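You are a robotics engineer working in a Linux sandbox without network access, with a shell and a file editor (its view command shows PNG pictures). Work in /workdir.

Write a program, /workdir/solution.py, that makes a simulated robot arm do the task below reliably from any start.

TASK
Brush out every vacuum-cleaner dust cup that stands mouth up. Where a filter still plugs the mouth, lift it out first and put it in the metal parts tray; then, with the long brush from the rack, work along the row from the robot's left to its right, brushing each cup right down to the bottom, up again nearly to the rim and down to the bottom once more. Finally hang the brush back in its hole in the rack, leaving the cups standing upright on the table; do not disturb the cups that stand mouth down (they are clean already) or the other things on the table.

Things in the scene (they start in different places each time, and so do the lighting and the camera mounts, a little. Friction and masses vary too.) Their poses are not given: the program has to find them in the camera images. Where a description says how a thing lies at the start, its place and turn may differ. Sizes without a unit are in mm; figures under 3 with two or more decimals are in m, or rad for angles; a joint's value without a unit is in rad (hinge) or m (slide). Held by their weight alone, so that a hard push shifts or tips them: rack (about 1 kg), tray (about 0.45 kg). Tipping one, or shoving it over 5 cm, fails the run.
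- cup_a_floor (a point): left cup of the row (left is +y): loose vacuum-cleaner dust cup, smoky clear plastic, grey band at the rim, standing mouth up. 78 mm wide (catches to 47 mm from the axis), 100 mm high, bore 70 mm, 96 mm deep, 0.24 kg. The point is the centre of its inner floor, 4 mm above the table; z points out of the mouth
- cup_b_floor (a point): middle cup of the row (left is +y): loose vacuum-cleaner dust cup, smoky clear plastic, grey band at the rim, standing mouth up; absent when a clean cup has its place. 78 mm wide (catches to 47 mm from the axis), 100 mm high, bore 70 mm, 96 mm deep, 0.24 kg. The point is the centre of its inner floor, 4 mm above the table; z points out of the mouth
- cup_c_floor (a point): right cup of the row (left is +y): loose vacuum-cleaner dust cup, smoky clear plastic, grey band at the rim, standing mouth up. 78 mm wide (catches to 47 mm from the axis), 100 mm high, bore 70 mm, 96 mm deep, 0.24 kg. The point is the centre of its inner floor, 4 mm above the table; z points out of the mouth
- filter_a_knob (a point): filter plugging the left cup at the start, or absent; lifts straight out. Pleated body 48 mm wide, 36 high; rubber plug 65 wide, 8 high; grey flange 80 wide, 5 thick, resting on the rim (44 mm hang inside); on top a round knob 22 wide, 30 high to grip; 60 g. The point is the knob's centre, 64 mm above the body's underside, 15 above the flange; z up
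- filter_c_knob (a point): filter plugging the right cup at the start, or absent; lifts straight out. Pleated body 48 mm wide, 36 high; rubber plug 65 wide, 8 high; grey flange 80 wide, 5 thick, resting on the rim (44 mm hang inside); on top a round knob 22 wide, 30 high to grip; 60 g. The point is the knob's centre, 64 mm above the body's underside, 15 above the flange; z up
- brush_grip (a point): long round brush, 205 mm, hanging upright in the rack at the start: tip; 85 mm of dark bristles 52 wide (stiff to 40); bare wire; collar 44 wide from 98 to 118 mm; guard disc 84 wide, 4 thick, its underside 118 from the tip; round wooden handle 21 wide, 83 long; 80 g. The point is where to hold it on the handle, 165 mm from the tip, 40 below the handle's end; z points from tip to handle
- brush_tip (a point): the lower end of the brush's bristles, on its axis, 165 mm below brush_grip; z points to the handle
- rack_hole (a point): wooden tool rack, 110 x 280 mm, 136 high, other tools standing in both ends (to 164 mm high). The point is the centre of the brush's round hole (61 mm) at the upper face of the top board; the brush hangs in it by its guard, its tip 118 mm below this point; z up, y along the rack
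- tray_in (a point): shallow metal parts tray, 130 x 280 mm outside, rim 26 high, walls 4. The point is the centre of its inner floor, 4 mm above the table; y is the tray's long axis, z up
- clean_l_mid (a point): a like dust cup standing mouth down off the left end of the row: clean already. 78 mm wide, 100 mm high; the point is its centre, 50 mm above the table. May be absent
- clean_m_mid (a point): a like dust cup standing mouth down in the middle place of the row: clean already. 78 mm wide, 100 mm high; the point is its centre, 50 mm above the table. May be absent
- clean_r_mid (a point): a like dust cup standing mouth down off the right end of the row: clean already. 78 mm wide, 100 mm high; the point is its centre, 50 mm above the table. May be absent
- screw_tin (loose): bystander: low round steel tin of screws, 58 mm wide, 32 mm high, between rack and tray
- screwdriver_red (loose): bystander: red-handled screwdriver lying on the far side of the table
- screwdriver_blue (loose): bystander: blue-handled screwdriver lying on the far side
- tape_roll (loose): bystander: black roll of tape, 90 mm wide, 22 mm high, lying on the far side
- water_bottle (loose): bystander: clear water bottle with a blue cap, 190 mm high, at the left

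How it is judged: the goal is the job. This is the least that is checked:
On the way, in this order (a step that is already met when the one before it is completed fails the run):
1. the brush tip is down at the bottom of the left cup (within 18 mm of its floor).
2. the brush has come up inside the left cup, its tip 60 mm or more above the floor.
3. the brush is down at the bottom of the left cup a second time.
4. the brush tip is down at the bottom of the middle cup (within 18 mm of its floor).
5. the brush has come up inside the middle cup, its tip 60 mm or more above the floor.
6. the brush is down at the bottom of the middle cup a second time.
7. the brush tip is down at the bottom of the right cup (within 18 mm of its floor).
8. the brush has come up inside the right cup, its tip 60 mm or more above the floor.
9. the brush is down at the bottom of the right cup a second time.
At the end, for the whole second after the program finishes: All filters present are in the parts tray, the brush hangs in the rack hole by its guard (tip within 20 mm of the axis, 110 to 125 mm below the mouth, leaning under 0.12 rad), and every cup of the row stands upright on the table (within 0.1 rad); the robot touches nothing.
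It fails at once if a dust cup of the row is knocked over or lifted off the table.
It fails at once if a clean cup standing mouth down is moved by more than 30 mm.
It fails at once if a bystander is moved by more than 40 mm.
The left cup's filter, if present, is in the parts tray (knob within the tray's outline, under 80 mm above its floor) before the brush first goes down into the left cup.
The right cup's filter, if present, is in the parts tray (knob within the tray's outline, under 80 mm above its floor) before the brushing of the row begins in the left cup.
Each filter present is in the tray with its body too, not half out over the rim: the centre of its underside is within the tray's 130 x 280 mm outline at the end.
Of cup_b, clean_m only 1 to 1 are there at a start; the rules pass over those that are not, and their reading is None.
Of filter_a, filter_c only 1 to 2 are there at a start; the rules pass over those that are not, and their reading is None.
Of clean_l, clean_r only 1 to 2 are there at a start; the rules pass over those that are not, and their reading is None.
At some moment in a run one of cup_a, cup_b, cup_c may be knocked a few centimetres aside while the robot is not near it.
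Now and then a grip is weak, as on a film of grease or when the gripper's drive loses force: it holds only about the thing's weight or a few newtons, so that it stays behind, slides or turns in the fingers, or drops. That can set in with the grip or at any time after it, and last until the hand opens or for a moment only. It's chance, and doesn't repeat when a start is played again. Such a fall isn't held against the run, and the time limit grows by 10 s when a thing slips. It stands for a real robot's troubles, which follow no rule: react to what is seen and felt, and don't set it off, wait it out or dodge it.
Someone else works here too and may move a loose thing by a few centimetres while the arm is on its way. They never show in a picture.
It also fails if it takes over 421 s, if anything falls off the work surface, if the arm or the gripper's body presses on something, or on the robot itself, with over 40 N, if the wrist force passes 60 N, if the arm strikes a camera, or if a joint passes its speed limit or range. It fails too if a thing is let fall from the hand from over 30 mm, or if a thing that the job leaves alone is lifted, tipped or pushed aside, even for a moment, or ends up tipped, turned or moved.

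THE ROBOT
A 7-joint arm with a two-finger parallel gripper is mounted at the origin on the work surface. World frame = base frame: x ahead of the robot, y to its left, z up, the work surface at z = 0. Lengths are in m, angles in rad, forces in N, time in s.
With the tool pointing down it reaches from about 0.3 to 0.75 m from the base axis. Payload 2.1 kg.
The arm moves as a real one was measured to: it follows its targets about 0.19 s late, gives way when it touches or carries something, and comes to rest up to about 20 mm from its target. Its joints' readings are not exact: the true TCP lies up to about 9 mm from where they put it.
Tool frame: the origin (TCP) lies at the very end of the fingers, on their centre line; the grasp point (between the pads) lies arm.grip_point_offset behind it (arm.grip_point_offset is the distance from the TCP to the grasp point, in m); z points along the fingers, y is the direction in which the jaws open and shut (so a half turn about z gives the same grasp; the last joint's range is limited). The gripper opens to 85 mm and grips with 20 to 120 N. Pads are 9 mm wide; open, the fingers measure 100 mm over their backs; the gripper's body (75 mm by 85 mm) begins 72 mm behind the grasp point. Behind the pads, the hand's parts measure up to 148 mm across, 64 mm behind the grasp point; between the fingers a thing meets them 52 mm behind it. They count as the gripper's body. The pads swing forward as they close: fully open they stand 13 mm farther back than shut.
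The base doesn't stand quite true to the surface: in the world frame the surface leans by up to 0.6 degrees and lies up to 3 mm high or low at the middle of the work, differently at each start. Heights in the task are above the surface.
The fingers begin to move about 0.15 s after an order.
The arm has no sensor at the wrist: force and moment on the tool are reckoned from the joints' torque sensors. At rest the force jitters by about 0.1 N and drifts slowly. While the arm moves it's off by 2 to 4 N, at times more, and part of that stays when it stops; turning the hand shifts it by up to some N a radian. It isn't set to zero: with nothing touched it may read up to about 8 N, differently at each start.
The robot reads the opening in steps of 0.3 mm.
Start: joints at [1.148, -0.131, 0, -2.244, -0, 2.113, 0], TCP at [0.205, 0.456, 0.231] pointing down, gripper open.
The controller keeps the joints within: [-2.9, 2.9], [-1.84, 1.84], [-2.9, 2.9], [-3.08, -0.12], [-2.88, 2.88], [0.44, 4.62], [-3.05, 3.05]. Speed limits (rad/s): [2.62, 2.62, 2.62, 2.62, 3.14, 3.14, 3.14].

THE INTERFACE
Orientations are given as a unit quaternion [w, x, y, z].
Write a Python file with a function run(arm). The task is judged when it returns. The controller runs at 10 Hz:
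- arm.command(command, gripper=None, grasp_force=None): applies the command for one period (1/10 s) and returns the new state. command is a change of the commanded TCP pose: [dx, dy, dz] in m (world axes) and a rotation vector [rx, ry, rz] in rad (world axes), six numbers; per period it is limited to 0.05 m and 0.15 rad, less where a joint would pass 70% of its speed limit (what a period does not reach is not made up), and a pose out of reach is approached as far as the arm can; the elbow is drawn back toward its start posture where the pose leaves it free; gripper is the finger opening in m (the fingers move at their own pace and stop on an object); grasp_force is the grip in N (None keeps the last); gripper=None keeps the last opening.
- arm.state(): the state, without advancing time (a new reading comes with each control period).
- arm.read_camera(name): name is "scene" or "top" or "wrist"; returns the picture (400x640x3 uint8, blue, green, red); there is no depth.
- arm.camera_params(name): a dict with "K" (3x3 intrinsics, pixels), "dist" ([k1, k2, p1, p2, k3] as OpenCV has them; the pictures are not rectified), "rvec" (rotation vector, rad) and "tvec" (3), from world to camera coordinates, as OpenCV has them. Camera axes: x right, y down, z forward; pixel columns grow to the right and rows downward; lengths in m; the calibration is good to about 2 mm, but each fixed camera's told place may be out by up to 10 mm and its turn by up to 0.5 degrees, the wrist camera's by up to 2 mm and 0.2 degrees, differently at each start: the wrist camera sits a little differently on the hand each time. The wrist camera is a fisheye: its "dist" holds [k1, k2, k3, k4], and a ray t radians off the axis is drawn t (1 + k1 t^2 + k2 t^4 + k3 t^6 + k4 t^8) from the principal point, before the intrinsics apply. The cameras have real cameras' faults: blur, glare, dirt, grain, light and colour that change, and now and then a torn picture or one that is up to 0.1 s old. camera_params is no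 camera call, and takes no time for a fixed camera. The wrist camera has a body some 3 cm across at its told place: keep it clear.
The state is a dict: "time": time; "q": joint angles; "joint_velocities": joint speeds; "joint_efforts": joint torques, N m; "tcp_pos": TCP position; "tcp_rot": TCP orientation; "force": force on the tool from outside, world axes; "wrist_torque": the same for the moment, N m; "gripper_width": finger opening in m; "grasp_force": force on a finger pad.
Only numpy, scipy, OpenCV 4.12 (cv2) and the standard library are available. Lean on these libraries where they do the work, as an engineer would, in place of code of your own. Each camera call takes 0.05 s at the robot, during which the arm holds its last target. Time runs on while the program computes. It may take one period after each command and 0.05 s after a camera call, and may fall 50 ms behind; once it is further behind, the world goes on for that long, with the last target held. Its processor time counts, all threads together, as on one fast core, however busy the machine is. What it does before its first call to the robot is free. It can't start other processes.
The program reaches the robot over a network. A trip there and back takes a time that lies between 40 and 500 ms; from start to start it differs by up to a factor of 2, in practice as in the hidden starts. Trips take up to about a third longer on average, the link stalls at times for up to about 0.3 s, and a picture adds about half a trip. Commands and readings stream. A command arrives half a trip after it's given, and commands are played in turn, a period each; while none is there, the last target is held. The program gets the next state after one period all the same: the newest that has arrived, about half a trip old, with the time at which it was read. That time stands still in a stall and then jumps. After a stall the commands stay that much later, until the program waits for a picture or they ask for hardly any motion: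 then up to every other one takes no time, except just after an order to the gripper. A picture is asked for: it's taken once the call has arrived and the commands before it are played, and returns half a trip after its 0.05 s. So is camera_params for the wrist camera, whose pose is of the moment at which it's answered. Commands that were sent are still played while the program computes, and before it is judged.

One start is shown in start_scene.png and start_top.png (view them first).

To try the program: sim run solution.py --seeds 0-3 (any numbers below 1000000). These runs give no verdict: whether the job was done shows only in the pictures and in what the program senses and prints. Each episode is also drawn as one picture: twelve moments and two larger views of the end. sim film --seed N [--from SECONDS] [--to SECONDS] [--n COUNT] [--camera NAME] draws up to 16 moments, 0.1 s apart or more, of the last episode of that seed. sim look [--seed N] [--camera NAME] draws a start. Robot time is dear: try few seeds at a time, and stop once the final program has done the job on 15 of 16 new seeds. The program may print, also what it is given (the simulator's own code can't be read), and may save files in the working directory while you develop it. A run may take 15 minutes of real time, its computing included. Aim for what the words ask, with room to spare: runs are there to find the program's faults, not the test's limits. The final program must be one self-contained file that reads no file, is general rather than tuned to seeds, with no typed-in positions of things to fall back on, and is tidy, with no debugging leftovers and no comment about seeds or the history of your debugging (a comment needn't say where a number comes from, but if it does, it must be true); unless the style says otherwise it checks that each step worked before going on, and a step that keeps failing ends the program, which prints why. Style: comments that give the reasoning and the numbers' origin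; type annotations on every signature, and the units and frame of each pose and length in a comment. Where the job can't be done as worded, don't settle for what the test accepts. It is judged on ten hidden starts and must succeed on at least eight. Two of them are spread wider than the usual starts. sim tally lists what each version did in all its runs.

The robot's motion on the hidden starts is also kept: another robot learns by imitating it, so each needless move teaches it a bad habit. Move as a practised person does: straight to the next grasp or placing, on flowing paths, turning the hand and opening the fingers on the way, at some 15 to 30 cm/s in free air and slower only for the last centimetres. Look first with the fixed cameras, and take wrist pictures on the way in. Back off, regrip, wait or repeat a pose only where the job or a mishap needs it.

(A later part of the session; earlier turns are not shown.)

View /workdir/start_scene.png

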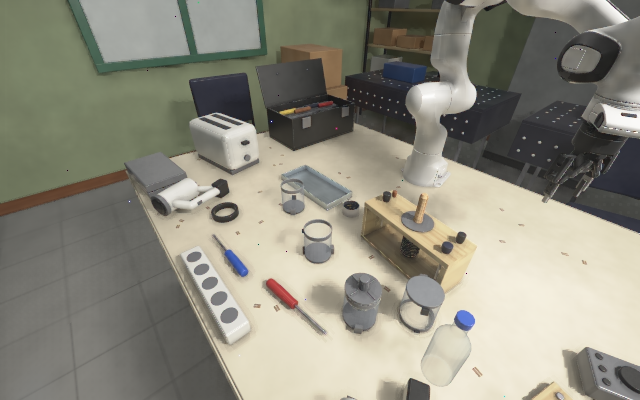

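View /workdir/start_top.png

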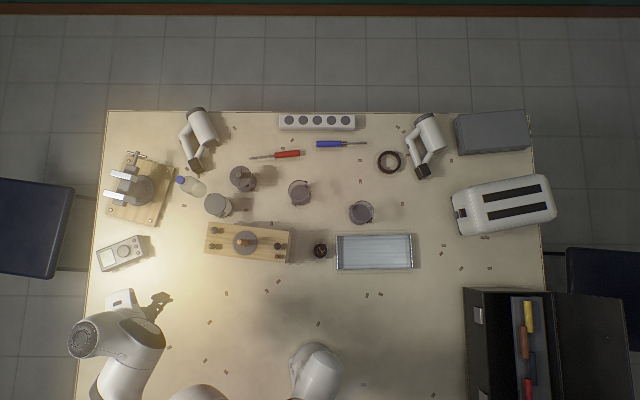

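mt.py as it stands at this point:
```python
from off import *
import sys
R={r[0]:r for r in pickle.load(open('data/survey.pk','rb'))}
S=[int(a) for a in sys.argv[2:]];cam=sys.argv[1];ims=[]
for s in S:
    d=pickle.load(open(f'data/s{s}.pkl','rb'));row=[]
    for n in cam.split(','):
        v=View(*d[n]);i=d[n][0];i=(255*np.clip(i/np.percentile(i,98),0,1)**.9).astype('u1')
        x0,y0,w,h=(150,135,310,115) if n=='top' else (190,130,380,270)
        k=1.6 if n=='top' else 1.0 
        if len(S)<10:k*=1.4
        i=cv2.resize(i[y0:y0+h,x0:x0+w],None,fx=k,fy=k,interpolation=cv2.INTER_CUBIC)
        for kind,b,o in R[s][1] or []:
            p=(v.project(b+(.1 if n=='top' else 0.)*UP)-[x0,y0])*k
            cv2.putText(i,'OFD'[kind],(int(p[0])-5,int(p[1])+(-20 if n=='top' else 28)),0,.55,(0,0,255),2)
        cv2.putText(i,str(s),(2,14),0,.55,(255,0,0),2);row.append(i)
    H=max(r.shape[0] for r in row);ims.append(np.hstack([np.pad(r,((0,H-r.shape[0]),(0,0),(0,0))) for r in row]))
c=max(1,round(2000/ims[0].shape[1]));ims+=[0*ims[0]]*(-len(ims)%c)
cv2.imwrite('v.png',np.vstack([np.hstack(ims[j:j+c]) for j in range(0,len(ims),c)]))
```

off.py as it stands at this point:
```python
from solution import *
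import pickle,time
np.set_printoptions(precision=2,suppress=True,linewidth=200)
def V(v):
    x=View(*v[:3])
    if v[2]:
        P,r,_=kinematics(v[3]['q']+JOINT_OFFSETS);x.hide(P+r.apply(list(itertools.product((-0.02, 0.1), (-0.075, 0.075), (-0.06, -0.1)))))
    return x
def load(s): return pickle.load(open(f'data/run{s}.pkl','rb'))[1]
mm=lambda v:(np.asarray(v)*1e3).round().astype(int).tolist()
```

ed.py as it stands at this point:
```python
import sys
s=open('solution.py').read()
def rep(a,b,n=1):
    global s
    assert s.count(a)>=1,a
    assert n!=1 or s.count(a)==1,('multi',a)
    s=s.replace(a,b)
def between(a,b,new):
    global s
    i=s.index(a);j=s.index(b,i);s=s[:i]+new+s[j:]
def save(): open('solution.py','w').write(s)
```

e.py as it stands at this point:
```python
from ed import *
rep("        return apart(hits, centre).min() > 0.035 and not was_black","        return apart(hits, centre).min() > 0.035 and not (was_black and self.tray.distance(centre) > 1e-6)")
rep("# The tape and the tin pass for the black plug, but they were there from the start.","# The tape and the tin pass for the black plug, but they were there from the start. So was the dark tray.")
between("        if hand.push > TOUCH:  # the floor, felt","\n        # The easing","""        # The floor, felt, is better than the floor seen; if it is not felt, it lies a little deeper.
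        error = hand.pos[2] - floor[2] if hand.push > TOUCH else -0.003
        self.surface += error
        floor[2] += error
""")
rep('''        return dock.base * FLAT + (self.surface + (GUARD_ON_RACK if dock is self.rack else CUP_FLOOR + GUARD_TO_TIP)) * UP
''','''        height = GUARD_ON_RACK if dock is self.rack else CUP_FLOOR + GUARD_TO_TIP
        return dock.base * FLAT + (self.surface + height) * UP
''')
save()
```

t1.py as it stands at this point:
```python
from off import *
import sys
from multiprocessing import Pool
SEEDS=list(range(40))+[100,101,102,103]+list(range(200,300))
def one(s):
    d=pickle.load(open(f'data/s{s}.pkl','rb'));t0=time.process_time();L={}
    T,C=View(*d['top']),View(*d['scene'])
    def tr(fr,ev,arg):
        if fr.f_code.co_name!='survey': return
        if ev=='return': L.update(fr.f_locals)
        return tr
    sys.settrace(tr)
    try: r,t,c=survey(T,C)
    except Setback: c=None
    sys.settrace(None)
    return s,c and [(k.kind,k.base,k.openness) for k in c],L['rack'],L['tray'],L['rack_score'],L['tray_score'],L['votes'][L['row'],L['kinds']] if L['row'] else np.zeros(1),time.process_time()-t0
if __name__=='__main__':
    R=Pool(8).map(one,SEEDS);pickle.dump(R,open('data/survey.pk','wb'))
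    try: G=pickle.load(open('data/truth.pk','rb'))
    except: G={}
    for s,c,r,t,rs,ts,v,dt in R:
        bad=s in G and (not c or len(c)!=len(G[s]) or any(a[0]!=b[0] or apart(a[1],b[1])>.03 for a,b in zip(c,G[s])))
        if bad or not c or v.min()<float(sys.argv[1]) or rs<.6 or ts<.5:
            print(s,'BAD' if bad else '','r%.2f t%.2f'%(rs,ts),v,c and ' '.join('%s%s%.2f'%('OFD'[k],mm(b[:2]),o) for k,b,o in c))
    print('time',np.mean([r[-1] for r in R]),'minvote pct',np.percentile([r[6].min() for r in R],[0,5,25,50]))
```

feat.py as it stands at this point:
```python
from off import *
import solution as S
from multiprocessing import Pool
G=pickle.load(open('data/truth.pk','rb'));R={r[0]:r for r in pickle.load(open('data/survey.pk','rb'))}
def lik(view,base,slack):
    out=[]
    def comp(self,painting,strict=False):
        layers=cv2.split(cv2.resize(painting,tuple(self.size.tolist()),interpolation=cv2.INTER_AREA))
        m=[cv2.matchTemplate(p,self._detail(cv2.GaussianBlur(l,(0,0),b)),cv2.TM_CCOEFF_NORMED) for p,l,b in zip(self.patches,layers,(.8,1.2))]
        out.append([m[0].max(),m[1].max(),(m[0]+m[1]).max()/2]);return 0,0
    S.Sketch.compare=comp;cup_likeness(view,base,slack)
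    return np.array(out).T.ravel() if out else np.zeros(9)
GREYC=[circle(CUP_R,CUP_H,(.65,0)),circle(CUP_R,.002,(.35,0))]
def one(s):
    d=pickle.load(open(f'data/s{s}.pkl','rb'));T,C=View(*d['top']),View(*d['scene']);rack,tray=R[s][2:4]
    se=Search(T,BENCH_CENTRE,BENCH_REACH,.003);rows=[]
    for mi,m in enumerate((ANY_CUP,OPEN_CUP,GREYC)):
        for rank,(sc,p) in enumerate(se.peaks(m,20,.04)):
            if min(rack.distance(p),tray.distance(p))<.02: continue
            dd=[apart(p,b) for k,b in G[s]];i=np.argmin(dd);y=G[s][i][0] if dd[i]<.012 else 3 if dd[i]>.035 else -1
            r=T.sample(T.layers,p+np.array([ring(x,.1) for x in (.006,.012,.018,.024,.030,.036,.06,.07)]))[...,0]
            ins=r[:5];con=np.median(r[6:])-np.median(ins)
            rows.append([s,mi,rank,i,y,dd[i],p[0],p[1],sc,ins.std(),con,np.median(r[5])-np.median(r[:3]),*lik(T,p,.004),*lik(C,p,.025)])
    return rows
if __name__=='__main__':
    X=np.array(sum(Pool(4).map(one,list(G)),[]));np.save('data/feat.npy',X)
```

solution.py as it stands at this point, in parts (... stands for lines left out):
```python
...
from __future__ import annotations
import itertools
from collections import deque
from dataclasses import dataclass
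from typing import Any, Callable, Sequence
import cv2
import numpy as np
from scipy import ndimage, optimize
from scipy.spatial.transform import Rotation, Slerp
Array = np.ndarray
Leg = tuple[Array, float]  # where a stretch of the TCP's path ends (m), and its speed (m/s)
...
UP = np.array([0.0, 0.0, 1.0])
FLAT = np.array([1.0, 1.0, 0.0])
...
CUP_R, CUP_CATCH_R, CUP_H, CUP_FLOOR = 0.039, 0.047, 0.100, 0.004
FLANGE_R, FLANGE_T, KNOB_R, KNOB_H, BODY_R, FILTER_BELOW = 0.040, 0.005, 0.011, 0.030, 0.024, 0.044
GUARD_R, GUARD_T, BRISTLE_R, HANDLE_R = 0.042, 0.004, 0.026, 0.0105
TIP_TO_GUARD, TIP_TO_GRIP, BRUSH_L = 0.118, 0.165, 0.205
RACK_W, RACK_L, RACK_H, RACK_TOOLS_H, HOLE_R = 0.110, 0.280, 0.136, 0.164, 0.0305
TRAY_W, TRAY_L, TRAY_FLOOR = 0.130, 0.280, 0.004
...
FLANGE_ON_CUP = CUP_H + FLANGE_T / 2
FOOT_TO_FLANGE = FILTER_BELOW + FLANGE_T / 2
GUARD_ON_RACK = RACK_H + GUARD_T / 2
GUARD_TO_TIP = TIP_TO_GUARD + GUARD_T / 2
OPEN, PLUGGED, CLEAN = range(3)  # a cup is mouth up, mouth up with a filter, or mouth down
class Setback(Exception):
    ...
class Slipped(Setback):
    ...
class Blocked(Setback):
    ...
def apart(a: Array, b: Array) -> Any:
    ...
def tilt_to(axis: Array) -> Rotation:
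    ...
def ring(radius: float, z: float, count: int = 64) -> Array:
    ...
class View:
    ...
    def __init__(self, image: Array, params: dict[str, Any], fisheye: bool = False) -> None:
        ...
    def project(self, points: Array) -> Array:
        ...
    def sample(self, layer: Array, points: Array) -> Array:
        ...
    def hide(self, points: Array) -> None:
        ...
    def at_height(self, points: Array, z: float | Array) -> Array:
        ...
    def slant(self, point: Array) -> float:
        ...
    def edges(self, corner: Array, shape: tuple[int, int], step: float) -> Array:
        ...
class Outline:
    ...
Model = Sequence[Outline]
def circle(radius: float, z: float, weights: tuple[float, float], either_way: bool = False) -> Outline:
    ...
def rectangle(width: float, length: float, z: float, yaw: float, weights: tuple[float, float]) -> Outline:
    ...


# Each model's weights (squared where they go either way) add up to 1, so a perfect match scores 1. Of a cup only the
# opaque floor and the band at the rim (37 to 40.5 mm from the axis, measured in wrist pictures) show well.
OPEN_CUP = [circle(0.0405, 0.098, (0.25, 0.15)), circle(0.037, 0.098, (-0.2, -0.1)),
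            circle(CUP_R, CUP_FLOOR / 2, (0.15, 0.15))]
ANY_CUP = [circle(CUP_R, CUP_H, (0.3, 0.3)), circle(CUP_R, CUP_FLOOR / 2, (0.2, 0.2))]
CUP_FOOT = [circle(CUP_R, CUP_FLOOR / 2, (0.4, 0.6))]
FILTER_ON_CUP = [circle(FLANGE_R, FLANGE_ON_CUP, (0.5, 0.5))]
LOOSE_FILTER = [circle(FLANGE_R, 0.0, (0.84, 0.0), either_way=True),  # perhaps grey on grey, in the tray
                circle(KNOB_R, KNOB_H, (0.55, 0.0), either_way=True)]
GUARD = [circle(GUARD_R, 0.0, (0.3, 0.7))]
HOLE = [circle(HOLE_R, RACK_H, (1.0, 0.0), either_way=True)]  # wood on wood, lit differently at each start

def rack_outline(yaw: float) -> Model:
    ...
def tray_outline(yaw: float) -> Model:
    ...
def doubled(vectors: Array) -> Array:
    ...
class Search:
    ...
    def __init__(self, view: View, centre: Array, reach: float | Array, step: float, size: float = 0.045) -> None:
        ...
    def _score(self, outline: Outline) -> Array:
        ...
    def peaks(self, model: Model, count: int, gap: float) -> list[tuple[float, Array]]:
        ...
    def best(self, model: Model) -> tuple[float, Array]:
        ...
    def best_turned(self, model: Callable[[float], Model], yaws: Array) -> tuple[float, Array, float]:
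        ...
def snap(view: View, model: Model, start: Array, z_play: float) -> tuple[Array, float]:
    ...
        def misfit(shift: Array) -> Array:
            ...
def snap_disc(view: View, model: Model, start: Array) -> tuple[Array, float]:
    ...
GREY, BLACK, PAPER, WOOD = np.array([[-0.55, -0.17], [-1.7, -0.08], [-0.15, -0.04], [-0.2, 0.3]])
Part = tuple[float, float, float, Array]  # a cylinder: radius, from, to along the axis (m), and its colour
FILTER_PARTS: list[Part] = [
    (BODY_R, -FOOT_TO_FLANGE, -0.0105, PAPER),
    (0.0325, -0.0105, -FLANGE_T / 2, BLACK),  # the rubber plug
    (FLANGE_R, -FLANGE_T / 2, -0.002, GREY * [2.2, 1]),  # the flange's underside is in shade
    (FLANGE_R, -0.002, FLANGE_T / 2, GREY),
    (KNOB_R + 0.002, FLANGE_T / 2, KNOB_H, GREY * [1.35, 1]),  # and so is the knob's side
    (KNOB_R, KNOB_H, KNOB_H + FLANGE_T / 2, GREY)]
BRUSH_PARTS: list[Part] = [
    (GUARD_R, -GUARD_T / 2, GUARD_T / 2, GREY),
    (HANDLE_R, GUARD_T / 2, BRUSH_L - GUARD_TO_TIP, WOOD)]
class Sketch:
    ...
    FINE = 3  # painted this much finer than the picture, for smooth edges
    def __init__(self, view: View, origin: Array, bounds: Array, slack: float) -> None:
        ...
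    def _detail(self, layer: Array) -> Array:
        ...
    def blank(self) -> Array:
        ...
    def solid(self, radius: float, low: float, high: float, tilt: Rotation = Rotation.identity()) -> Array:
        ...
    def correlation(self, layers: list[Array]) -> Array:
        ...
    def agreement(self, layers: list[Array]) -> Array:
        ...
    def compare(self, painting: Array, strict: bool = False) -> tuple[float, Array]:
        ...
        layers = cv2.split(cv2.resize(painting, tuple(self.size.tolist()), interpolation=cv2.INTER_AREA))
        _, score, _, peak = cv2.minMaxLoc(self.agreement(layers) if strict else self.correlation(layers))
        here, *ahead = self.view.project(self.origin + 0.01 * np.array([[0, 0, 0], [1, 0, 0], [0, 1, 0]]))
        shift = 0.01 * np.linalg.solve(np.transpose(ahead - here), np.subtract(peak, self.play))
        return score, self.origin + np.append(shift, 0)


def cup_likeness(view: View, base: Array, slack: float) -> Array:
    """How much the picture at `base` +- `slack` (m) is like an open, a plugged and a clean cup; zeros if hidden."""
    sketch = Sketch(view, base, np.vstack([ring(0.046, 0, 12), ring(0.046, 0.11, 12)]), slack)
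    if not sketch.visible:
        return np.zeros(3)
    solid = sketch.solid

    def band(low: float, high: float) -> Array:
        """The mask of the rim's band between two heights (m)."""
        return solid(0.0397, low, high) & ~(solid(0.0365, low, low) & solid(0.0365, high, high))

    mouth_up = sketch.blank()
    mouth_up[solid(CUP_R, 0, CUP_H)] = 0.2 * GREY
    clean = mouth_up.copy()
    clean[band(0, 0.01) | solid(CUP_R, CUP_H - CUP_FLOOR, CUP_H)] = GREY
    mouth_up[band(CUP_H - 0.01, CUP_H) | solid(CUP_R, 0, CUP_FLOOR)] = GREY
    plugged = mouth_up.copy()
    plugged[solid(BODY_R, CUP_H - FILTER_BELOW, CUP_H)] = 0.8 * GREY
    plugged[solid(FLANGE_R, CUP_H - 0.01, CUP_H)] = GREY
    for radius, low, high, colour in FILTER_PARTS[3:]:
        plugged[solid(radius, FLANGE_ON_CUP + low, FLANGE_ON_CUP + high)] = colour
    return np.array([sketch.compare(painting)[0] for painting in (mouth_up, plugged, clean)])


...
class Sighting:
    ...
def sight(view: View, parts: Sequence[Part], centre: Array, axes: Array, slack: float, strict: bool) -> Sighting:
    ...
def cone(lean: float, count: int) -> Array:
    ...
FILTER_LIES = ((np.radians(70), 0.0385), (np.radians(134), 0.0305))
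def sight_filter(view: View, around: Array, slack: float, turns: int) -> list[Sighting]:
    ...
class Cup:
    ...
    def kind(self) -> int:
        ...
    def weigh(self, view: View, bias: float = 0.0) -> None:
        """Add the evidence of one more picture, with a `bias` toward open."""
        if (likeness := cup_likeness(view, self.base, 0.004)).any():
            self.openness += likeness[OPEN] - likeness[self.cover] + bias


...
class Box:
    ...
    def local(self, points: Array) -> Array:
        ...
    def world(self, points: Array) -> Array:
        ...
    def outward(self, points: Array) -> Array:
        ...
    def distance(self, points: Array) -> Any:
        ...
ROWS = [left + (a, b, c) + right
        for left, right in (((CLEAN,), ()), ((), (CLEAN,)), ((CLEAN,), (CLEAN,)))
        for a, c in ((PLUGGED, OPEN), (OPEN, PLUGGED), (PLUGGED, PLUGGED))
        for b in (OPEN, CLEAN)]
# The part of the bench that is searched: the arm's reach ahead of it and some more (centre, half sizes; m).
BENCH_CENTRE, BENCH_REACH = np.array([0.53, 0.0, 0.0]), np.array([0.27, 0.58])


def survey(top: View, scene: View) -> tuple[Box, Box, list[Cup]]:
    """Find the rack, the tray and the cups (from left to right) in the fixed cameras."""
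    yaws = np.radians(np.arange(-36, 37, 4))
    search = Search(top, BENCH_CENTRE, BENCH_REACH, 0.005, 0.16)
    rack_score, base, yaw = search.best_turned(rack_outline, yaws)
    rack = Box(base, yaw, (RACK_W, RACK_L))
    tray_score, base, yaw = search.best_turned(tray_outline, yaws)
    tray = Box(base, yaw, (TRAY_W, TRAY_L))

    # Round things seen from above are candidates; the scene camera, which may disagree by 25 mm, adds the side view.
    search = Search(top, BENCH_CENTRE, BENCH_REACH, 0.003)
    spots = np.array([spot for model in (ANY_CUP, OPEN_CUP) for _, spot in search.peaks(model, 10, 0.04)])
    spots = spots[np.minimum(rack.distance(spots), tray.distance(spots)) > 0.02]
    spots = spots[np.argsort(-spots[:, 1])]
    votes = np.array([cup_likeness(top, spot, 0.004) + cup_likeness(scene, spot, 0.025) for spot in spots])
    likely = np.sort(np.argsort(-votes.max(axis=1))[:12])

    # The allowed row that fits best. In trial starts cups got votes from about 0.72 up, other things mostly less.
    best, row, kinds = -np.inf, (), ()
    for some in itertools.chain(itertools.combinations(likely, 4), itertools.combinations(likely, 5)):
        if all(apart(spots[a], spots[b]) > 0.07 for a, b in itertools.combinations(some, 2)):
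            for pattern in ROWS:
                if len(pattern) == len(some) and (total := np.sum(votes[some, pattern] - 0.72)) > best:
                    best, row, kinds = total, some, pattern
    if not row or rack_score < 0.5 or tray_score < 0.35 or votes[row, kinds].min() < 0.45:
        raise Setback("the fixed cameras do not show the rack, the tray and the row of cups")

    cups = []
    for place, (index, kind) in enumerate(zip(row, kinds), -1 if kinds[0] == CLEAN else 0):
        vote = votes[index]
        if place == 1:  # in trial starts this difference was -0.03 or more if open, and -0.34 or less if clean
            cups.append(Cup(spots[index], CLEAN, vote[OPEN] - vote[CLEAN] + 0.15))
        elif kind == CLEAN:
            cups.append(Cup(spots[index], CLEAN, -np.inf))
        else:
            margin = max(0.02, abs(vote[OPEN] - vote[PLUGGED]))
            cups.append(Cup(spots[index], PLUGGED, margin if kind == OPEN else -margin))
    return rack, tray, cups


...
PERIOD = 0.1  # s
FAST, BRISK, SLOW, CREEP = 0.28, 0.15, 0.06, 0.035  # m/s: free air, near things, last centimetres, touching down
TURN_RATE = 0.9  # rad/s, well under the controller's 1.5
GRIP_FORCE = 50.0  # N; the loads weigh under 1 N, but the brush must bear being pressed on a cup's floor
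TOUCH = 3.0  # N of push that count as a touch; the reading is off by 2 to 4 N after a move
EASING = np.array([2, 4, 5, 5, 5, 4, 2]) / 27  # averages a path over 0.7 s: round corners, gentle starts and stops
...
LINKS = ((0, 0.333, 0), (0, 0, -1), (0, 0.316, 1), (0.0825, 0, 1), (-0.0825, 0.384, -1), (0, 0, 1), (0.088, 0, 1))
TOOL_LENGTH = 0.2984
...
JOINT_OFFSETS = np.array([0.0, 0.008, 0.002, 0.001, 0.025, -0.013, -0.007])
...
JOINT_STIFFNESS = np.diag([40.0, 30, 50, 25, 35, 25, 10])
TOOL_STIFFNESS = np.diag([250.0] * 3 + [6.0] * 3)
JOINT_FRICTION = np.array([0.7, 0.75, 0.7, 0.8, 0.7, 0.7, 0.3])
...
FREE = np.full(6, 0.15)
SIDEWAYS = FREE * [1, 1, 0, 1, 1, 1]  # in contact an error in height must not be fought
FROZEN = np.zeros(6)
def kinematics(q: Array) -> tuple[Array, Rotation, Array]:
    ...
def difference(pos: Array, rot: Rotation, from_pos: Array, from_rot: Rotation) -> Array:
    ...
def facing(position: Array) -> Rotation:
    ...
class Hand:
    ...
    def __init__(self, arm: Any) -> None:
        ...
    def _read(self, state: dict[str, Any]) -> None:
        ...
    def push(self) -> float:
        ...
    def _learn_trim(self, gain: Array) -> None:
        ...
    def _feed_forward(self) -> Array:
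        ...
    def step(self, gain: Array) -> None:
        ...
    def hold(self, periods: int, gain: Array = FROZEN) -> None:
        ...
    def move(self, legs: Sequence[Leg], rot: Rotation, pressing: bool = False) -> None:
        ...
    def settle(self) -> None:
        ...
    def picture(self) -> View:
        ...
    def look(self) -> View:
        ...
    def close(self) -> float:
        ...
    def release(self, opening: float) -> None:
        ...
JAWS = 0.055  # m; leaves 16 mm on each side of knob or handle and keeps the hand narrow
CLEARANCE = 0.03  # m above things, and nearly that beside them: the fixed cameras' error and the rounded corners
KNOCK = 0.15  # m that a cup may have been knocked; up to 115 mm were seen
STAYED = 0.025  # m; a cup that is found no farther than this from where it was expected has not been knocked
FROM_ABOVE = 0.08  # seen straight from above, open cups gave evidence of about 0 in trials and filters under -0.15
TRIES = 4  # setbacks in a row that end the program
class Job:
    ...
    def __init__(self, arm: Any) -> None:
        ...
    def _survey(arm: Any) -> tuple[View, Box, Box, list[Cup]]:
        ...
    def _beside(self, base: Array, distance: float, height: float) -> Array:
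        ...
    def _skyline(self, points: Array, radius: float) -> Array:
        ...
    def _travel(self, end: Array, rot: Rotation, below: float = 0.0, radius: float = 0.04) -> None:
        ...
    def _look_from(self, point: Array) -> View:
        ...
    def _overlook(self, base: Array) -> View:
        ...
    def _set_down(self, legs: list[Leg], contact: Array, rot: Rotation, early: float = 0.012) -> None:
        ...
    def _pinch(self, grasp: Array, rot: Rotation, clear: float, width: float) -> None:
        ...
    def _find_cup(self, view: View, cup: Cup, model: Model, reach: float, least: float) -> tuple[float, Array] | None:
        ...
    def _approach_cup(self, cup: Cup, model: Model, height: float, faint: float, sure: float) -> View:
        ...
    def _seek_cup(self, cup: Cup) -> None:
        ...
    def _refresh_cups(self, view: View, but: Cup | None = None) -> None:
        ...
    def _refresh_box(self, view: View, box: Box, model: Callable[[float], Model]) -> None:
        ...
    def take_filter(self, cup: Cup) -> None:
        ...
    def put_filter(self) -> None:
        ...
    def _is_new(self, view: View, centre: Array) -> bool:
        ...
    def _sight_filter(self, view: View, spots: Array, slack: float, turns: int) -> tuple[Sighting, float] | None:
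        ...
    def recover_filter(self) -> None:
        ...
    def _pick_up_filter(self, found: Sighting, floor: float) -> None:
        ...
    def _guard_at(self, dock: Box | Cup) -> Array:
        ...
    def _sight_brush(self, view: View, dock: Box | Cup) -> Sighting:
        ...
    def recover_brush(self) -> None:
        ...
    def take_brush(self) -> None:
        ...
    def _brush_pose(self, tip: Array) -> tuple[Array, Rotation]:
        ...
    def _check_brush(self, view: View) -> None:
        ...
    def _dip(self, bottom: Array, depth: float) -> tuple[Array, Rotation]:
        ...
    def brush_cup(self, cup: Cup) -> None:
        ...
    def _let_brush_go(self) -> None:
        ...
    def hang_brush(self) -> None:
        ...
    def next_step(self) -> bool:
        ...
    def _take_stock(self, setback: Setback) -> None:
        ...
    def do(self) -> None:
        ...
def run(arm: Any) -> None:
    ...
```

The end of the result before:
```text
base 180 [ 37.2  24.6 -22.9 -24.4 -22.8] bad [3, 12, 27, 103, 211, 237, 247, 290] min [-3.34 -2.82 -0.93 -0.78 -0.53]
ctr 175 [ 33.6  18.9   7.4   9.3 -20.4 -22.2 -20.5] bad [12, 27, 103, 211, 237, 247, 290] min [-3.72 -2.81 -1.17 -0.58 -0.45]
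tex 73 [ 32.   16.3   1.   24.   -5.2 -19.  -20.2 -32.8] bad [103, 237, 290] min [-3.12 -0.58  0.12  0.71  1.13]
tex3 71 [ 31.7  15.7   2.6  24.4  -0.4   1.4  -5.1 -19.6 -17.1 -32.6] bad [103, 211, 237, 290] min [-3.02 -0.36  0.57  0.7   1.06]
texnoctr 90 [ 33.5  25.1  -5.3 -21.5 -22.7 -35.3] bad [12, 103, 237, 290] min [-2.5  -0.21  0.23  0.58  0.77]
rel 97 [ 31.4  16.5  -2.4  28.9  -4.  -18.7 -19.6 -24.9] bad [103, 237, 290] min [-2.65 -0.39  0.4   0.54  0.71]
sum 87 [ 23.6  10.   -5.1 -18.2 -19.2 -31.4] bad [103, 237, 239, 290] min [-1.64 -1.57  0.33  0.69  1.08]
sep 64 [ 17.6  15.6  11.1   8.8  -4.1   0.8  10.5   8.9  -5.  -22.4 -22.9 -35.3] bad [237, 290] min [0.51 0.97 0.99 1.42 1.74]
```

```bash
cd /workdir && python3 mt.py top,scene 290 237 12 239; cat > b.py <<'P'
from off import *
X=np.load('data/feat.npy');G=pickle.load(open('data/truth.pk','rb'))
for s,i in ((290,2),(290,3),(237,3),(12,2),(103,0),(103,1)):
    print(s,G[s][i])
    for r in X[(X[:,0]==s)&(X[:,3]==i)&(X[:,5]<.04)]: print('  ',r[1:3],mm(r[6:8]),r[8:10],r[12:15],r[18:21],r[27:30])
P
python3 b.py
```

View /workdir/v.png

```text
290 [0, array([0.68, 0.01, 0.  ])]
   [0. 5.] [680, 12] [0.62 0.11] [0.21 0.31 0.51] [0.2  0.32 0.53] [0.4  0.3  0.22]
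   [1. 6.] [698, 6] [0.28 0.14] [0.37 0.26 0.22] [0.22 0.26 0.15] [0.38 0.28 0.19]
   [2. 5.] [677, 12] [0.61 0.11] [0.22 0.31 0.51] [0.2  0.31 0.54] [0.37 0.28 0.22]
290 [1, array([ 0.67, -0.11,  0.  ])]
   [0. 4.] [680, -117] [0.66 0.13] [0.46 0.63 0.52] [0.57 0.73 0.61] [0.47 0.55 0.44]
   [1. 1.] [665, -114] [0.36 0.11] [0.48 0.65 0.45] [0.59 0.75 0.5 ] [0.47 0.55 0.42]
   [2. 7.] [677, -120] [0.58 0.13] [0.47 0.64 0.54] [0.58 0.74 0.63] [0.48 0.57 0.43]
237 [1, array([ 0.65, -0.13,  0.  ])]
   [0. 6.] [674, -132] [0.66 0.21] [0.37 0.14 0.23] [0.39 0.24 0.34] [0.49 0.59 0.4 ]
   [1. 2.] [680, -135] [0.32 0.26] [0.4  0.18 0.14] [0.43 0.17 0.2 ] [0.49 0.58 0.39]
   [2. 2.] [674, -132] [0.68 0.21] [0.37 0.14 0.23] [0.39 0.24 0.34] [0.49 0.59 0.4 ]
12 [0, array([0.71, 0.06, 0.  ])]
   [0. 1.] [713, 63] [0.77 0.18] [0.55 0.52 0.44] [0.43 0.39 0.32] [0.63 0.46 0.39]
   [1. 0.] [707, 60] [0.42 0.16] [0.55 0.54 0.45] [0.45 0.42 0.35] [0.66 0.49 0.41]
   [2. 2.] [686, 60] [0.74 0.04] [0.34 0.46 0.61] [0.27 0.42 0.63] [0.67 0.49 0.43]
103 [2, array([0.43, 0.49, 0.  ])]
   [0. 3.] [428, 489] [0.57 0.02] [0.49 0.59 0.65] [0.21 0.27 0.36] [0.15 0.17 0.15]
   [1. 4.] [428, 489] [0.23 0.02] [0.49 0.59 0.65] [0.21 0.27 0.36] [0.15 0.17 0.15]
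   [2. 2.] [428, 486] [0.72 0.02] [0.48 0.58 0.64] [0.22 0.28 0.33] [0.14 0.17 0.18]
103 [1, array([0.69, 0.18, 0.  ])]
   [ 0. 11.] [701, 198] [0.22 0.12] [0.61 0.72 0.6 ] [0.18 0.28 0.25] [0.32 0.37 0.27]
   [ 1. 17.] [701, 192] [0.11 0.12] [0.59 0.7  0.61] [0.19 0.28 0.25] [0.33 0.38 0.33]
   [2. 4.] [686, 192] [0.67 0.12] [0.59 0.7  0.62] [0.19 0.29 0.22] [0.35 0.41 0.36]
```

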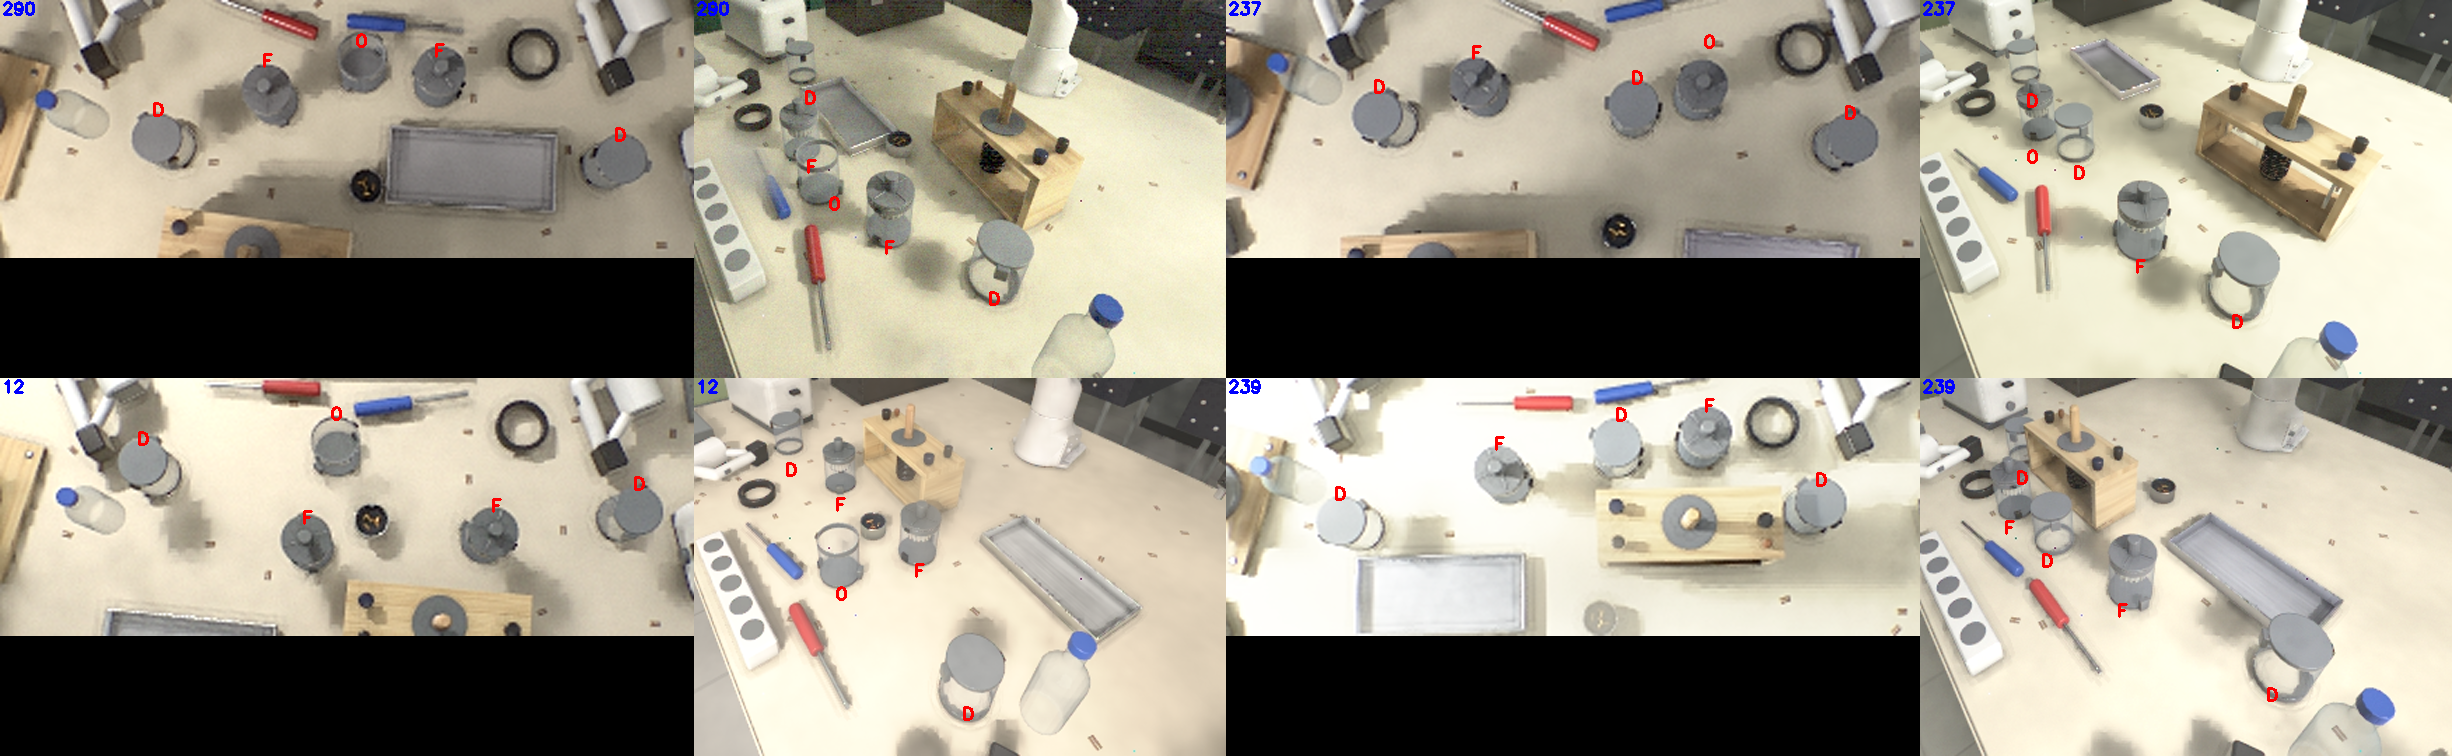

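```bash
cd /workdir && cat > e.py <<'P'
from ed import *
rep('''def cup_likeness(view: View, base: Array, slack: float) -> Array:
    """How much the picture at `base` +- `slack` (m) is like an open, a plugged and a clean cup; zeros if hidden."""
''','''def match_cups(view: View, base: Array, slack: float) -> tuple[Array, Array]:
    """The scores and bases (m) of an open, a plugged and a clean cup at `base` +- `slack` (m); zeros if hidden."""
''')
rep('''        return np.zeros(3)
    solid''','''        return np.zeros(3), np.array([base] * 3)
    solid''')
rep('''    return np.array([sketch.compare(painting)[0] for painting in (mouth_up, plugged, clean)])
''','''    scores, bases = zip(*(sketch.compare(painting) for painting in (mouth_up, plugged, clean)))
    return np.array(scores), np.array(bases)


def cup_likeness(view: View, base: Array) -> Array:
    """How much the picture at `base` (m) is like an open, a plugged and a clean cup; zeros if hidden."""
    return match_cups(view, base, 0.004)[0]
''')
import re,ed
ed.s=re.sub(r'cup_likeness\(view, ([\w.\[\]]+), 0.004\)',r'cup_likeness(view, \1)',ed.s)
save()
P
python3 e.py; grep -n "cup_likeness" solution.py
cat > feat.py <<'P'
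from off import *
from multiprocessing import Pool
G=pickle.load(open('data/truth.pk','rb'));R={r[0]:r for r in pickle.load(open('data/survey.pk','rb'))}
GREYC=[circle(CUP_R,CUP_H,(.65,0)),circle(CUP_R,.002,(.35,0))]
def one(s):
    d=pickle.load(open(f'data/s{s}.pkl','rb'));T,C=View(*d['top']),View(*d['scene']);rack,tray=R[s][2:4]
    se=Search(T,BENCH_CENTRE,BENCH_REACH,.003);rows=[];spots=[]
    for m in (ANY_CUP,GREYC):
        for rank,(sc,p) in enumerate(se.peaks(m,14,.04)):
            if min(rack.distance(p),tray.distance(p))<.02 or any(apart(p,q)<.03 for q in spots): continue
            spots.append(p)
            dd=[apart(p,b) for k,b in G[s]];i=np.argmin(dd);y=G[s][i][0] if dd[i]<.035 else 3
            t,B=match_cups(T,p,.024);c=[match_cups(C,B[k],.025)[0][k] for k in range(3)];c2=match_cups(C,p,.035)[0]
            r=T.sample(T.layers,B[2]+np.array([ring(x,.1) for x in (.006,.012,.018,.024,.030)]))[...,0]
            rows.append([s,rank,i,y,r.std(),*t,*c,*c2,*B[:,:2].ravel(),*p[:2]])
    return rows
if __name__=='__main__':
    X=np.array(sum(Pool(4).map(one,list(G)),[]));np.save('data/feat.npy',X)
P
python3 feat.py
cat > a.py <<'P'
from off import *
from scipy.special import logsumexp
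X=np.load('data/feat.npy');G=pickle.load(open('data/truth.pk','rb'))
y=X[:,3].astype(int);tm,sm,s2=X[:,5:8],X[:,8:11],X[:,11:14];B=X[:,14:20].reshape(-1,3,2)
print(len(X)/len(G),max(X[(X[:,0]==s)&(y<3),1].max() for s in G),[s for s in G if len(set(X[(X[:,0]==s)&(y<3),2]))<len(G[s])])
tex=np.log((X[:,4]+.01)/.08)[:,None];E=np.eye(3)
per=lambda f:[f*E[k] for k in range(3)];one=np.ones((len(X),1));ctr=lambda m:m-m.mean(1,keepdims=True);o3=np.ones((len(X),3))
sets={'a':[tm,sm,tex*E[2]]+per(one),'a2':[tm,s2,tex*E[2]]+per(one),'b':[tm,sm,ctr(tm),ctr(sm),tex*E[2]]+per(one),'b2':[tm,s2,ctr(tm),ctr(s2),tex*E[2]]+per(one),'c':[tm+s2,tex*E[2]]+per(one),'d':[tm+s2,tex*E[2],o3]}
def pick(L,s):
    idx=np.flatnonzero(X[:,0]==s);idx=idx[np.argsort(-X[idx,21])];P=X[idx,20:22];v=L[idx]
    likely=np.sort(np.argsort(-v.max(1))[:9]);D=np.linalg.norm(P[:,None]-P,axis=2)>.06;A=[]
    for some in itertools.chain(itertools.combinations(likely,4),itertools.combinations(likely,5)):
        if all(D[a,b] for a,b in itertools.combinations(some,2)):
            A+=[(v[some,pat].sum(),some,pat) for pat in ROWS if len(pat)==len(some)]
    best=max(A)
    return len(best[1])==len(G[s]) and all(k==g[0] and np.linalg.norm(B[idx[i],k]-g[1][:2])<.03 for i,k,g in zip(best[1],best[2],G[s])),v[best[1],best[2]].min()
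for n,F in sets.items():
    F=np.stack(F,-1)
    def loss(w):
        L=np.c_[F@w,np.zeros(len(y))];return (logsumexp(L,1)-L[np.arange(len(L)),y]).sum()+.005*w@w
    r=optimize.minimize(loss,np.zeros(F.shape[-1]));L=F@r.x/r.x[0]
    res={s:pick(L,s) for s in G}
    print(n,round(r.fun),round(r.x[0]),(r.x/r.x[0]).round(2),'bad',[s for s in G if not res[s][0]],'min',np.sort([res[s][1] for s in G])[:5])
    print('   O-D open',np.sort((L[:,0]-L[:,2])[y==0])[:5],'clean',np.sort((L[:,0]-L[:,2])[y==2])[-5:],'O-F open',np.sort((L[:,0]-L[:,1])[y==0])[:4],'F',np.sort((L[:,0]-L[:,1])[y==1])[-4:],'none',np.sort(L[y==3].max(1))[-4:])
P
python3 a.py
```

```text
389:def cup_likeness(view: View, base: Array) -> Array:
463:        if (likeness := cup_likeness(view, self.base)).any():
515:    votes = np.array([cup_likeness(top, spot, 0.004) + cup_likeness(scene, spot, 0.025) for spot in spots])
878:            likeness = cup_likeness(view, base)
1002:                likeness = cup_likeness(view, found[1]) if found else np.zeros(3)
14.194444444444445 11.0 []
a 110 20 [ 1.    0.89 -0.18 -0.73 -0.76 -0.79] bad [103, 239, 290] min [-0.16 -0.12 -0.12 -0.04 -0.03]
   O-D open [-0.    0.07  0.11  0.12  0.13] clean [-0.19 -0.19 -0.14 -0.03  0.07] O-F open [-0.03  0.02  0.03  0.03] F [-0.08 -0.08 -0.06 -0.01] none [0.32 0.38 0.41 0.55]
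a2 91 21 [ 1.    1.   -0.22 -0.76 -0.79 -0.83] bad [103, 239] min [-0.14 -0.13 -0.13 -0.03 -0.01]
   O-D open [0.07 0.11 0.14 0.14 0.16] clean [-0.21 -0.18 -0.15 -0.01  0.05] O-F open [-0.03  0.02  0.04  0.05] F [-0.08 -0.08 -0.05 -0.01] none [0.13 0.23 0.24 0.58]
b 99 18 [ 1.    0.53  0.34  0.98 -0.18 -0.67 -0.71 -0.74] bad [103, 239] min [-0.19 -0.15 -0.06 -0.05 -0.04]
   O-D open [0.02 0.2  0.21 0.22 0.22] clean [-0.23 -0.2  -0.18 -0.05  0.09] O-F open [-0.07  0.04  0.06  0.07] F [-0.13 -0.13 -0.07 -0.01] none [0.29 0.29 0.45 0.54]
b2 85 19 [ 1.    0.71  0.23  0.85 -0.24 -0.71 -0.74 -0.8 ] bad [103, 239] min [-0.17 -0.15 -0.1  -0.04 -0.03]
   O-D open [0.14 0.22 0.23 0.25 0.26] clean [-0.23 -0.18 -0.18  0.    0.06] O-F open [-0.05 -0.    0.06  0.08] F [-0.1  -0.09 -0.06 -0.01] none [0.17 0.22 0.25 0.57]
c 89 22 [ 1.   -0.21 -0.75 -0.79 -0.83] bad [103, 239] min [-0.14 -0.13 -0.13 -0.03 -0.01]
   O-D open [0.06 0.11 0.14 0.14 0.16] clean [-0.21 -0.18 -0.14 -0.01  0.05] O-F open [-0.03  0.02  0.04  0.05] F [-0.08 -0.08 -0.05 -0.01] none [0.13 0.23 0.23 0.58]
d 90 22 [ 1.   -0.17 -0.78] bad [103, 239, 290] min [-0.16 -0.14 -0.14 -0.04 -0.03]
   O-D open [-0.02  0.05  0.08  0.09  0.09] clean [-0.23 -0.21 -0.18 -0.08 -0.01] O-F open [-0.06 -0.01  0.01  0.02] F [-0.11 -0.11 -0.08 -0.04] none [0.14 0.23 0.23 0.56]
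```

```bash
cd /workdir && cat > b.py <<'P'
from off import *
X=np.load('data/feat.npy');G=pickle.load(open('data/truth.pk','rb'))
L=X[:,5:8]+X[:,11:14]-[.75,.79,.83];L[:,2]-=.21*np.log((X[:,4]+.01)/.08);y=X[:,3]
def show(i): print(int(X[i,0]),'y',int(y[i]),mm(X[i,20:22]),'tex %.2f'%X[i,4],X[i,5:8],X[i,11:14],L[i])
for s in (103,239):
    for i in np.flatnonzero((X[:,0]==s)&(L.max(1)>-.35)): show(i)
print('none');[show(i) for i in np.flatnonzero((y==3)&(L.max(1)>0))]
print('weak');[show(i) for i in range(len(y)) if y[i]<3 and L[i,int(y[i])]<.05]
P
python3 b.py
```

```text
103 y 2 [599, -324] tex 0.01 [0.43 0.59 0.54] [0.15 0.21 0.24] [-0.18  0.01  0.26]
103 y 1 [623, -225] tex 0.12 [0.46 0.58 0.49] [0.48 0.48 0.39] [ 0.2   0.26 -0.06]
103 y 0 [572, -21] tex 0.12 [0.5  0.48 0.44] [0.46 0.39 0.21] [ 0.2   0.08 -0.28]
103 y 2 [428, 489] tex 0.02 [0.2  0.25 0.35] [0.14 0.17 0.19] [-0.4  -0.36 -0.08]
103 y 1 [701, 198] tex 0.12 [0.18 0.28 0.25] [0.32 0.37 0.31] [-0.26 -0.15 -0.37]
239 y 2 [587, -342] tex 0.06 [0.51 0.59 0.57] [0.17 0.18 0.18] [-0.06 -0.03 -0.06]
239 y 1 [647, 165] tex 0.19 [0.46 0.51 0.41] [0.63 0.76 0.68] [0.34 0.48 0.07]
239 y 2 [692, -30] tex 0.01 [0.3  0.4  0.41] [0.3  0.33 0.56] [-0.15 -0.06  0.45]
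239 y 2 [566, 408] tex 0.01 [0.27 0.32 0.46] [0.35 0.41 0.52] [-0.12 -0.07  0.41]
239 y 1 [707, -171] tex 0.15 [0.48 0.62 0.52] [0.4  0.44 0.33] [ 0.13  0.26 -0.11]
239 y 3 [722, -273] tex 0.21 [0.39 0.33 0.27] [0.21 0.15 0.36] [-0.15 -0.31 -0.41]
239 y 3 [671, -168] tex 0.12 [0.33 0.39 0.2 ] [0.4  0.45 0.35] [-0.02  0.05 -0.38]
none
2 y 3 [644, -84] tex 0.16 [0.51 0.68 0.58] [0.29 0.34 0.27] [ 0.05  0.22 -0.13]
28 y 3 [638, 114] tex 0.17 [0.41 0.57 0.44] [0.25 0.3  0.23] [-0.08  0.08 -0.33]
29 y 3 [617, 30] tex 0.01 [0.43 0.54 0.46] [0.16 0.15 0.08] [-0.16 -0.09  0.01]
221 y 3 [650, 201] tex 0.10 [0.69 0.55 0.49] [0.64 0.54 0.4 ] [ 0.59  0.3  -0.01]
239 y 3 [671, -168] tex 0.12 [0.33 0.39 0.2 ] [0.4  0.45 0.35] [-0.02  0.05 -0.38]
245 y 3 [596, 21] tex 0.03 [0.22 0.26 0.25] [0.25 0.31 0.47] [-0.28 -0.21  0.04]
270 y 3 [626, 354] tex 0.02 [0.31 0.42 0.46] [0.2  0.19 0.31] [-0.24 -0.17  0.13]
284 y 3 [563, -351] tex 0.01 [0.42 0.55 0.3 ] [0.26 0.26 0.48] [-0.07  0.02  0.22]
weak
3 y 0 [710, 72] tex 0.07 [0.28 0.26 0.38] [0.49 0.37 0.29] [ 0.02 -0.16 -0.17]
3 y 1 [671, 213] tex 0.15 [0.29 0.42 0.38] [0.31 0.37 0.32] [-0.15  0.01 -0.28]
3 y 1 [644, 192] tex 0.15 [0.29 0.42 0.39] [0.32 0.39 0.33] [-0.14  0.02 -0.26]
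23 y 1 [620, 255] tex 0.15 [0.25 0.38 0.29] [0.33 0.41 0.3 ] [-0.17 -0.   -0.4 ]
103 y 2 [428, 489] tex 0.02 [0.2  0.25 0.35] [0.14 0.17 0.19] [-0.4  -0.36 -0.08]
103 y 1 [701, 198] tex 0.12 [0.18 0.28 0.25] [0.32 0.37 0.31] [-0.26 -0.15 -0.37]
203 y 0 [704, -78] tex 0.06 [0.71 0.68 0.56] [0.07 0.06 0.04] [ 0.02 -0.06 -0.19]
203 y 0 [659, -228] tex 0.11 [0.56 0.49 0.52] [0.06 0.07 0.09] [-0.12 -0.23 -0.31]
208 y 1 [710, 129] tex 0.17 [0.29 0.39 0.35] [0.32 0.39 0.32] [-0.14 -0.01 -0.33]
219 y 1 [701, 90] tex 0.15 [0.41 0.47 0.34] [0.27 0.34 0.27] [-0.06  0.02 -0.37]
227 y 2 [698, 72] tex 0.04 [0.32 0.41 0.34] [0.22 0.25 0.39] [-0.21 -0.14  0.01]
230 y 1 [689, 78] tex 0.19 [0.35 0.41 0.32] [0.27 0.34 0.26] [-0.13 -0.04 -0.44]
238 y 2 [602, 36] tex 0.02 [0.36 0.47 0.37] [0.17 0.18 0.19] [-0.21 -0.14 -0.02]
239 y 2 [587, -342] tex 0.06 [0.51 0.59 0.57] [0.17 0.18 0.18] [-0.06 -0.03 -0.06]
247 y 0 [524, 210] tex 0.07 [0.26 0.14 0.16] [0.48 0.41 0.36] [-0.01 -0.24 -0.3 ]
254 y 2 [587, -342] tex 0.03 [0.3  0.39 0.42] [0.26 0.21 0.28] [-0.19 -0.18  0.01]
257 y 2 [542, -375] tex 0.05 [0.41 0.52 0.3 ] [0.25 0.3  0.32] [-0.09  0.03 -0.15]
263 y 2 [623, 369] tex 0.03 [0.33 0.44 0.29] [0.19 0.23 0.27] [-0.24 -0.12 -0.1 ]
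286 y 1 [689, 135] tex 0.17 [0.38 0.44 0.3 ] [0.33 0.39 0.37] [-0.05  0.04 -0.34]
287 y 0 [707, 36] tex 0.08 [0.28 0.27 0.41] [0.48 0.32 0.26] [ 0.02 -0.21 -0.2 ]
290 y 0 [680, 12] tex 0.10 [0.23 0.31 0.49] [0.39 0.29 0.21] [-0.13 -0.18 -0.2 ]
```

```bash
cd /workdir && cat > e.py <<'P'
from ed import *
rep('''CUP_FOOT = [''','''CUP_IN_GLARE = [circle(CUP_R, CUP_H, (0.65, 0.0)), circle(CUP_R, CUP_FLOOR / 2, (0.35, 0.0))]  # glare tints it warm
CUP_FOOT = [''')
rep('''def survey(top''','''def vote(top: View, scene: View, spot: Array) -> tuple[Array, Array]:
    """The evidence (positive if likely) for an open, a plugged and a clean cup near `spot`, and their bases (m).

    From above a cup's floor can be taken for its top, 2 cm off, and the scene camera may disagree by 1 cm more.
    The last two lines are a logistic fit to some 140 trial starts, rounded and made a little lenient.
    """
    from_above, bases = match_cups(top, spot, 0.024)
    votes = from_above + match_cups(scene, spot, 0.035)[0]
    lid = bases[CLEAN] + np.array([ring(radius, CUP_H) for radius in np.linspace(0.006, 0.03, 5)])
    mottle = top.sample(top.layers, lid)[..., 0].std()  # only a clean cup is plain on top
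    votes[CLEAN] -= 0.2 * np.log((mottle + 0.01) / 0.08)
    return votes - [0.68, 0.72, 0.75], bases


def survey(top''')
between('    # Round things seen from above','\n\n# ---','''    # Round things seen from above are the candidates.
    search = Search(top, BENCH_CENTRE, BENCH_REACH, 0.003)
    spots: list[Array] = []
    for _, spot in search.peaks(ANY_CUP, 14, 0.04) + search.peaks(CUP_IN_GLARE, 14, 0.04):
        if min(rack.distance(spot), tray.distance(spot)) > 0.02 and all(apart(spot, other) > 0.03 for other in spots):
            spots.append(spot)
    spots.sort(key=lambda spot: -spot[1])
    votes, bases = map(np.array, zip(*(vote(top, scene, spot) for spot in spots)))
    likely = np.sort(np.argsort(-votes.max(axis=1))[:9])

    best, row, kinds = -np.inf, (), ()  # the allowed row that fits best
    for some in itertools.chain(itertools.combinations(likely, 4), itertools.combinations(likely, 5)):
        if all(apart(spots[a], spots[b]) > 0.06 for a, b in itertools.combinations(some, 2)):
            for pattern in ROWS:
                if len(pattern) == len(some) and (total := votes[some, pattern].sum()) > best:
                    best, row, kinds = total, some, pattern
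    if not row or rack_score < 0.45 or tray_score < 0.3 or votes[row, kinds].min() < -0.3:
        raise Setback("the fixed cameras do not show the rack, the tray and the row of cups")

    cups = []
    for place, (index, kind) in enumerate(zip(row, kinds), -1 if kinds[0] == CLEAN else 0):
        cover = PLUGGED if place in (0, 2) else CLEAN
        margin = max(0.02, abs(votes[index, OPEN] - votes[index, cover])) if 0 <= place <= 2 else np.inf
        cups.append(Cup(bases[index, kind], cover, margin if kind == OPEN else -margin))
    return rack, tray, cups
''')
save()
P
python3 e.py; python3 t1.py 0.0; python3 - <<'P'
from off import *
R=pickle.load(open('data/survey.pk','rb'));G=pickle.load(open('data/truth.pk','rb'))
print('rack',np.sort([r[4] for r in R])[:5],'tray',np.sort([r[5] for r in R])[:5],'yaw',np.sort([abs(r[2].yaw) for r in R])[-3:],np.sort([abs(r[3].yaw) for r in R])[-3:])
P=np.array([r[2].base for r in R]);print(P.min(0),P.max(0));P=np.array([r[3].base for r in R]);print(P.min(0),P.max(0))
print(sorted((round(abs(c[2]),2),r[0]) for r in R for c in r[1])[:12])
print(sorted((round(apart(c[1],g[1]),3),r[0]) for r in R if len(r[1])==len(G[r[0]]) for c,g in zip(r[1],G[r[0]]))[-8:])
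print('cup-rack',sorted((round(float(r[2].distance(c[1])),3),r[0]) for r in R for c in r[1] if c[0]!=2)[:8])
print('reach',sorted((round(float(np.hypot(*c[1][:2])),3),r[0]) for r in R for c in r[1] if c[0]!=2)[-8:])
print('rack reach',sorted((round(float(np.hypot(*r[2].base[:2])),3),r[0]) for r in R)[:3],'tray',sorted((round(float(np.hypot(*r[3].base[:2])),3),r[0]) for r in R)[:3])
P
```

```text
103 BAD r0.73 t0.77 [-0.08  0.27  0.33  0.32] F[693, 190]-0.11 O[572, -21]0.47 F[623, -221]-0.07 D[595, -328]-inf
203  r0.97 t0.92 [ 0.29  0.16  0.09 -0.05  0.18] D[644, 358]-inf F[618, 162]-0.14 O[700, -78]0.20 O[655, -228]0.10 D[555, -366]-inf
290  r0.98 t0.80 [ 0.69  0.69 -0.06  0.56  0.55] D[566, 334]-inf F[643, 163]-0.27 O[700, 8]0.06 F[672, -113]-0.19 D[536, -400]-inf
time 0.3838430758888889 minvote pct [-0.08  0.06  0.31  0.43]
rack [0.61 0.73 0.73 0.77 0.82] tray [0.55 0.57 0.59 0.62 0.64] yaw [0.14 0.14 0.28] [0.14 0.14 0.14]
[ 0.35 -0.28  0.  ] [0.58 0.31 0.  ]
[ 0.33 -0.27  0.  ] [0.57 0.32 0.  ]
[(0.02, 211), (np.float64(0.06), 290), (np.float64(0.07), 102), (np.float64(0.07), 103), (np.float64(0.08), 219), (np.float64(0.08), 233), (np.float64(0.08), 286), (np.float64(0.09), 230), (np.float64(0.1), 8), (np.float64(0.1), 203), (np.float64(0.11), 12), (np.float64(0.11), 39)]
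[(np.float64(0.011), 289), (np.float64(0.011), 297), (np.float64(0.012), 28), (np.float64(0.012), 37), (np.float64(0.014), 13), (np.float64(0.016), 208), (np.float64(0.02), 290), (np.float64(0.021), 227)]
cup-rack [(0.043, 234), (0.043, 260), (0.065, 215), (0.065, 219), (0.068, 225), (0.071, 291), (0.072, 5), (0.073, 34)]
reach [(0.722, 246), (0.723, 235), (0.723, 254), (0.723, 274), (0.725, 255), (0.726, 239), (0.726, 296), (0.73, 13)]
rack reach [(0.406, 247), (0.418, 1), (0.421, 290)] tray [(0.408, 11), (0.411, 26), (0.414, 252)]
```

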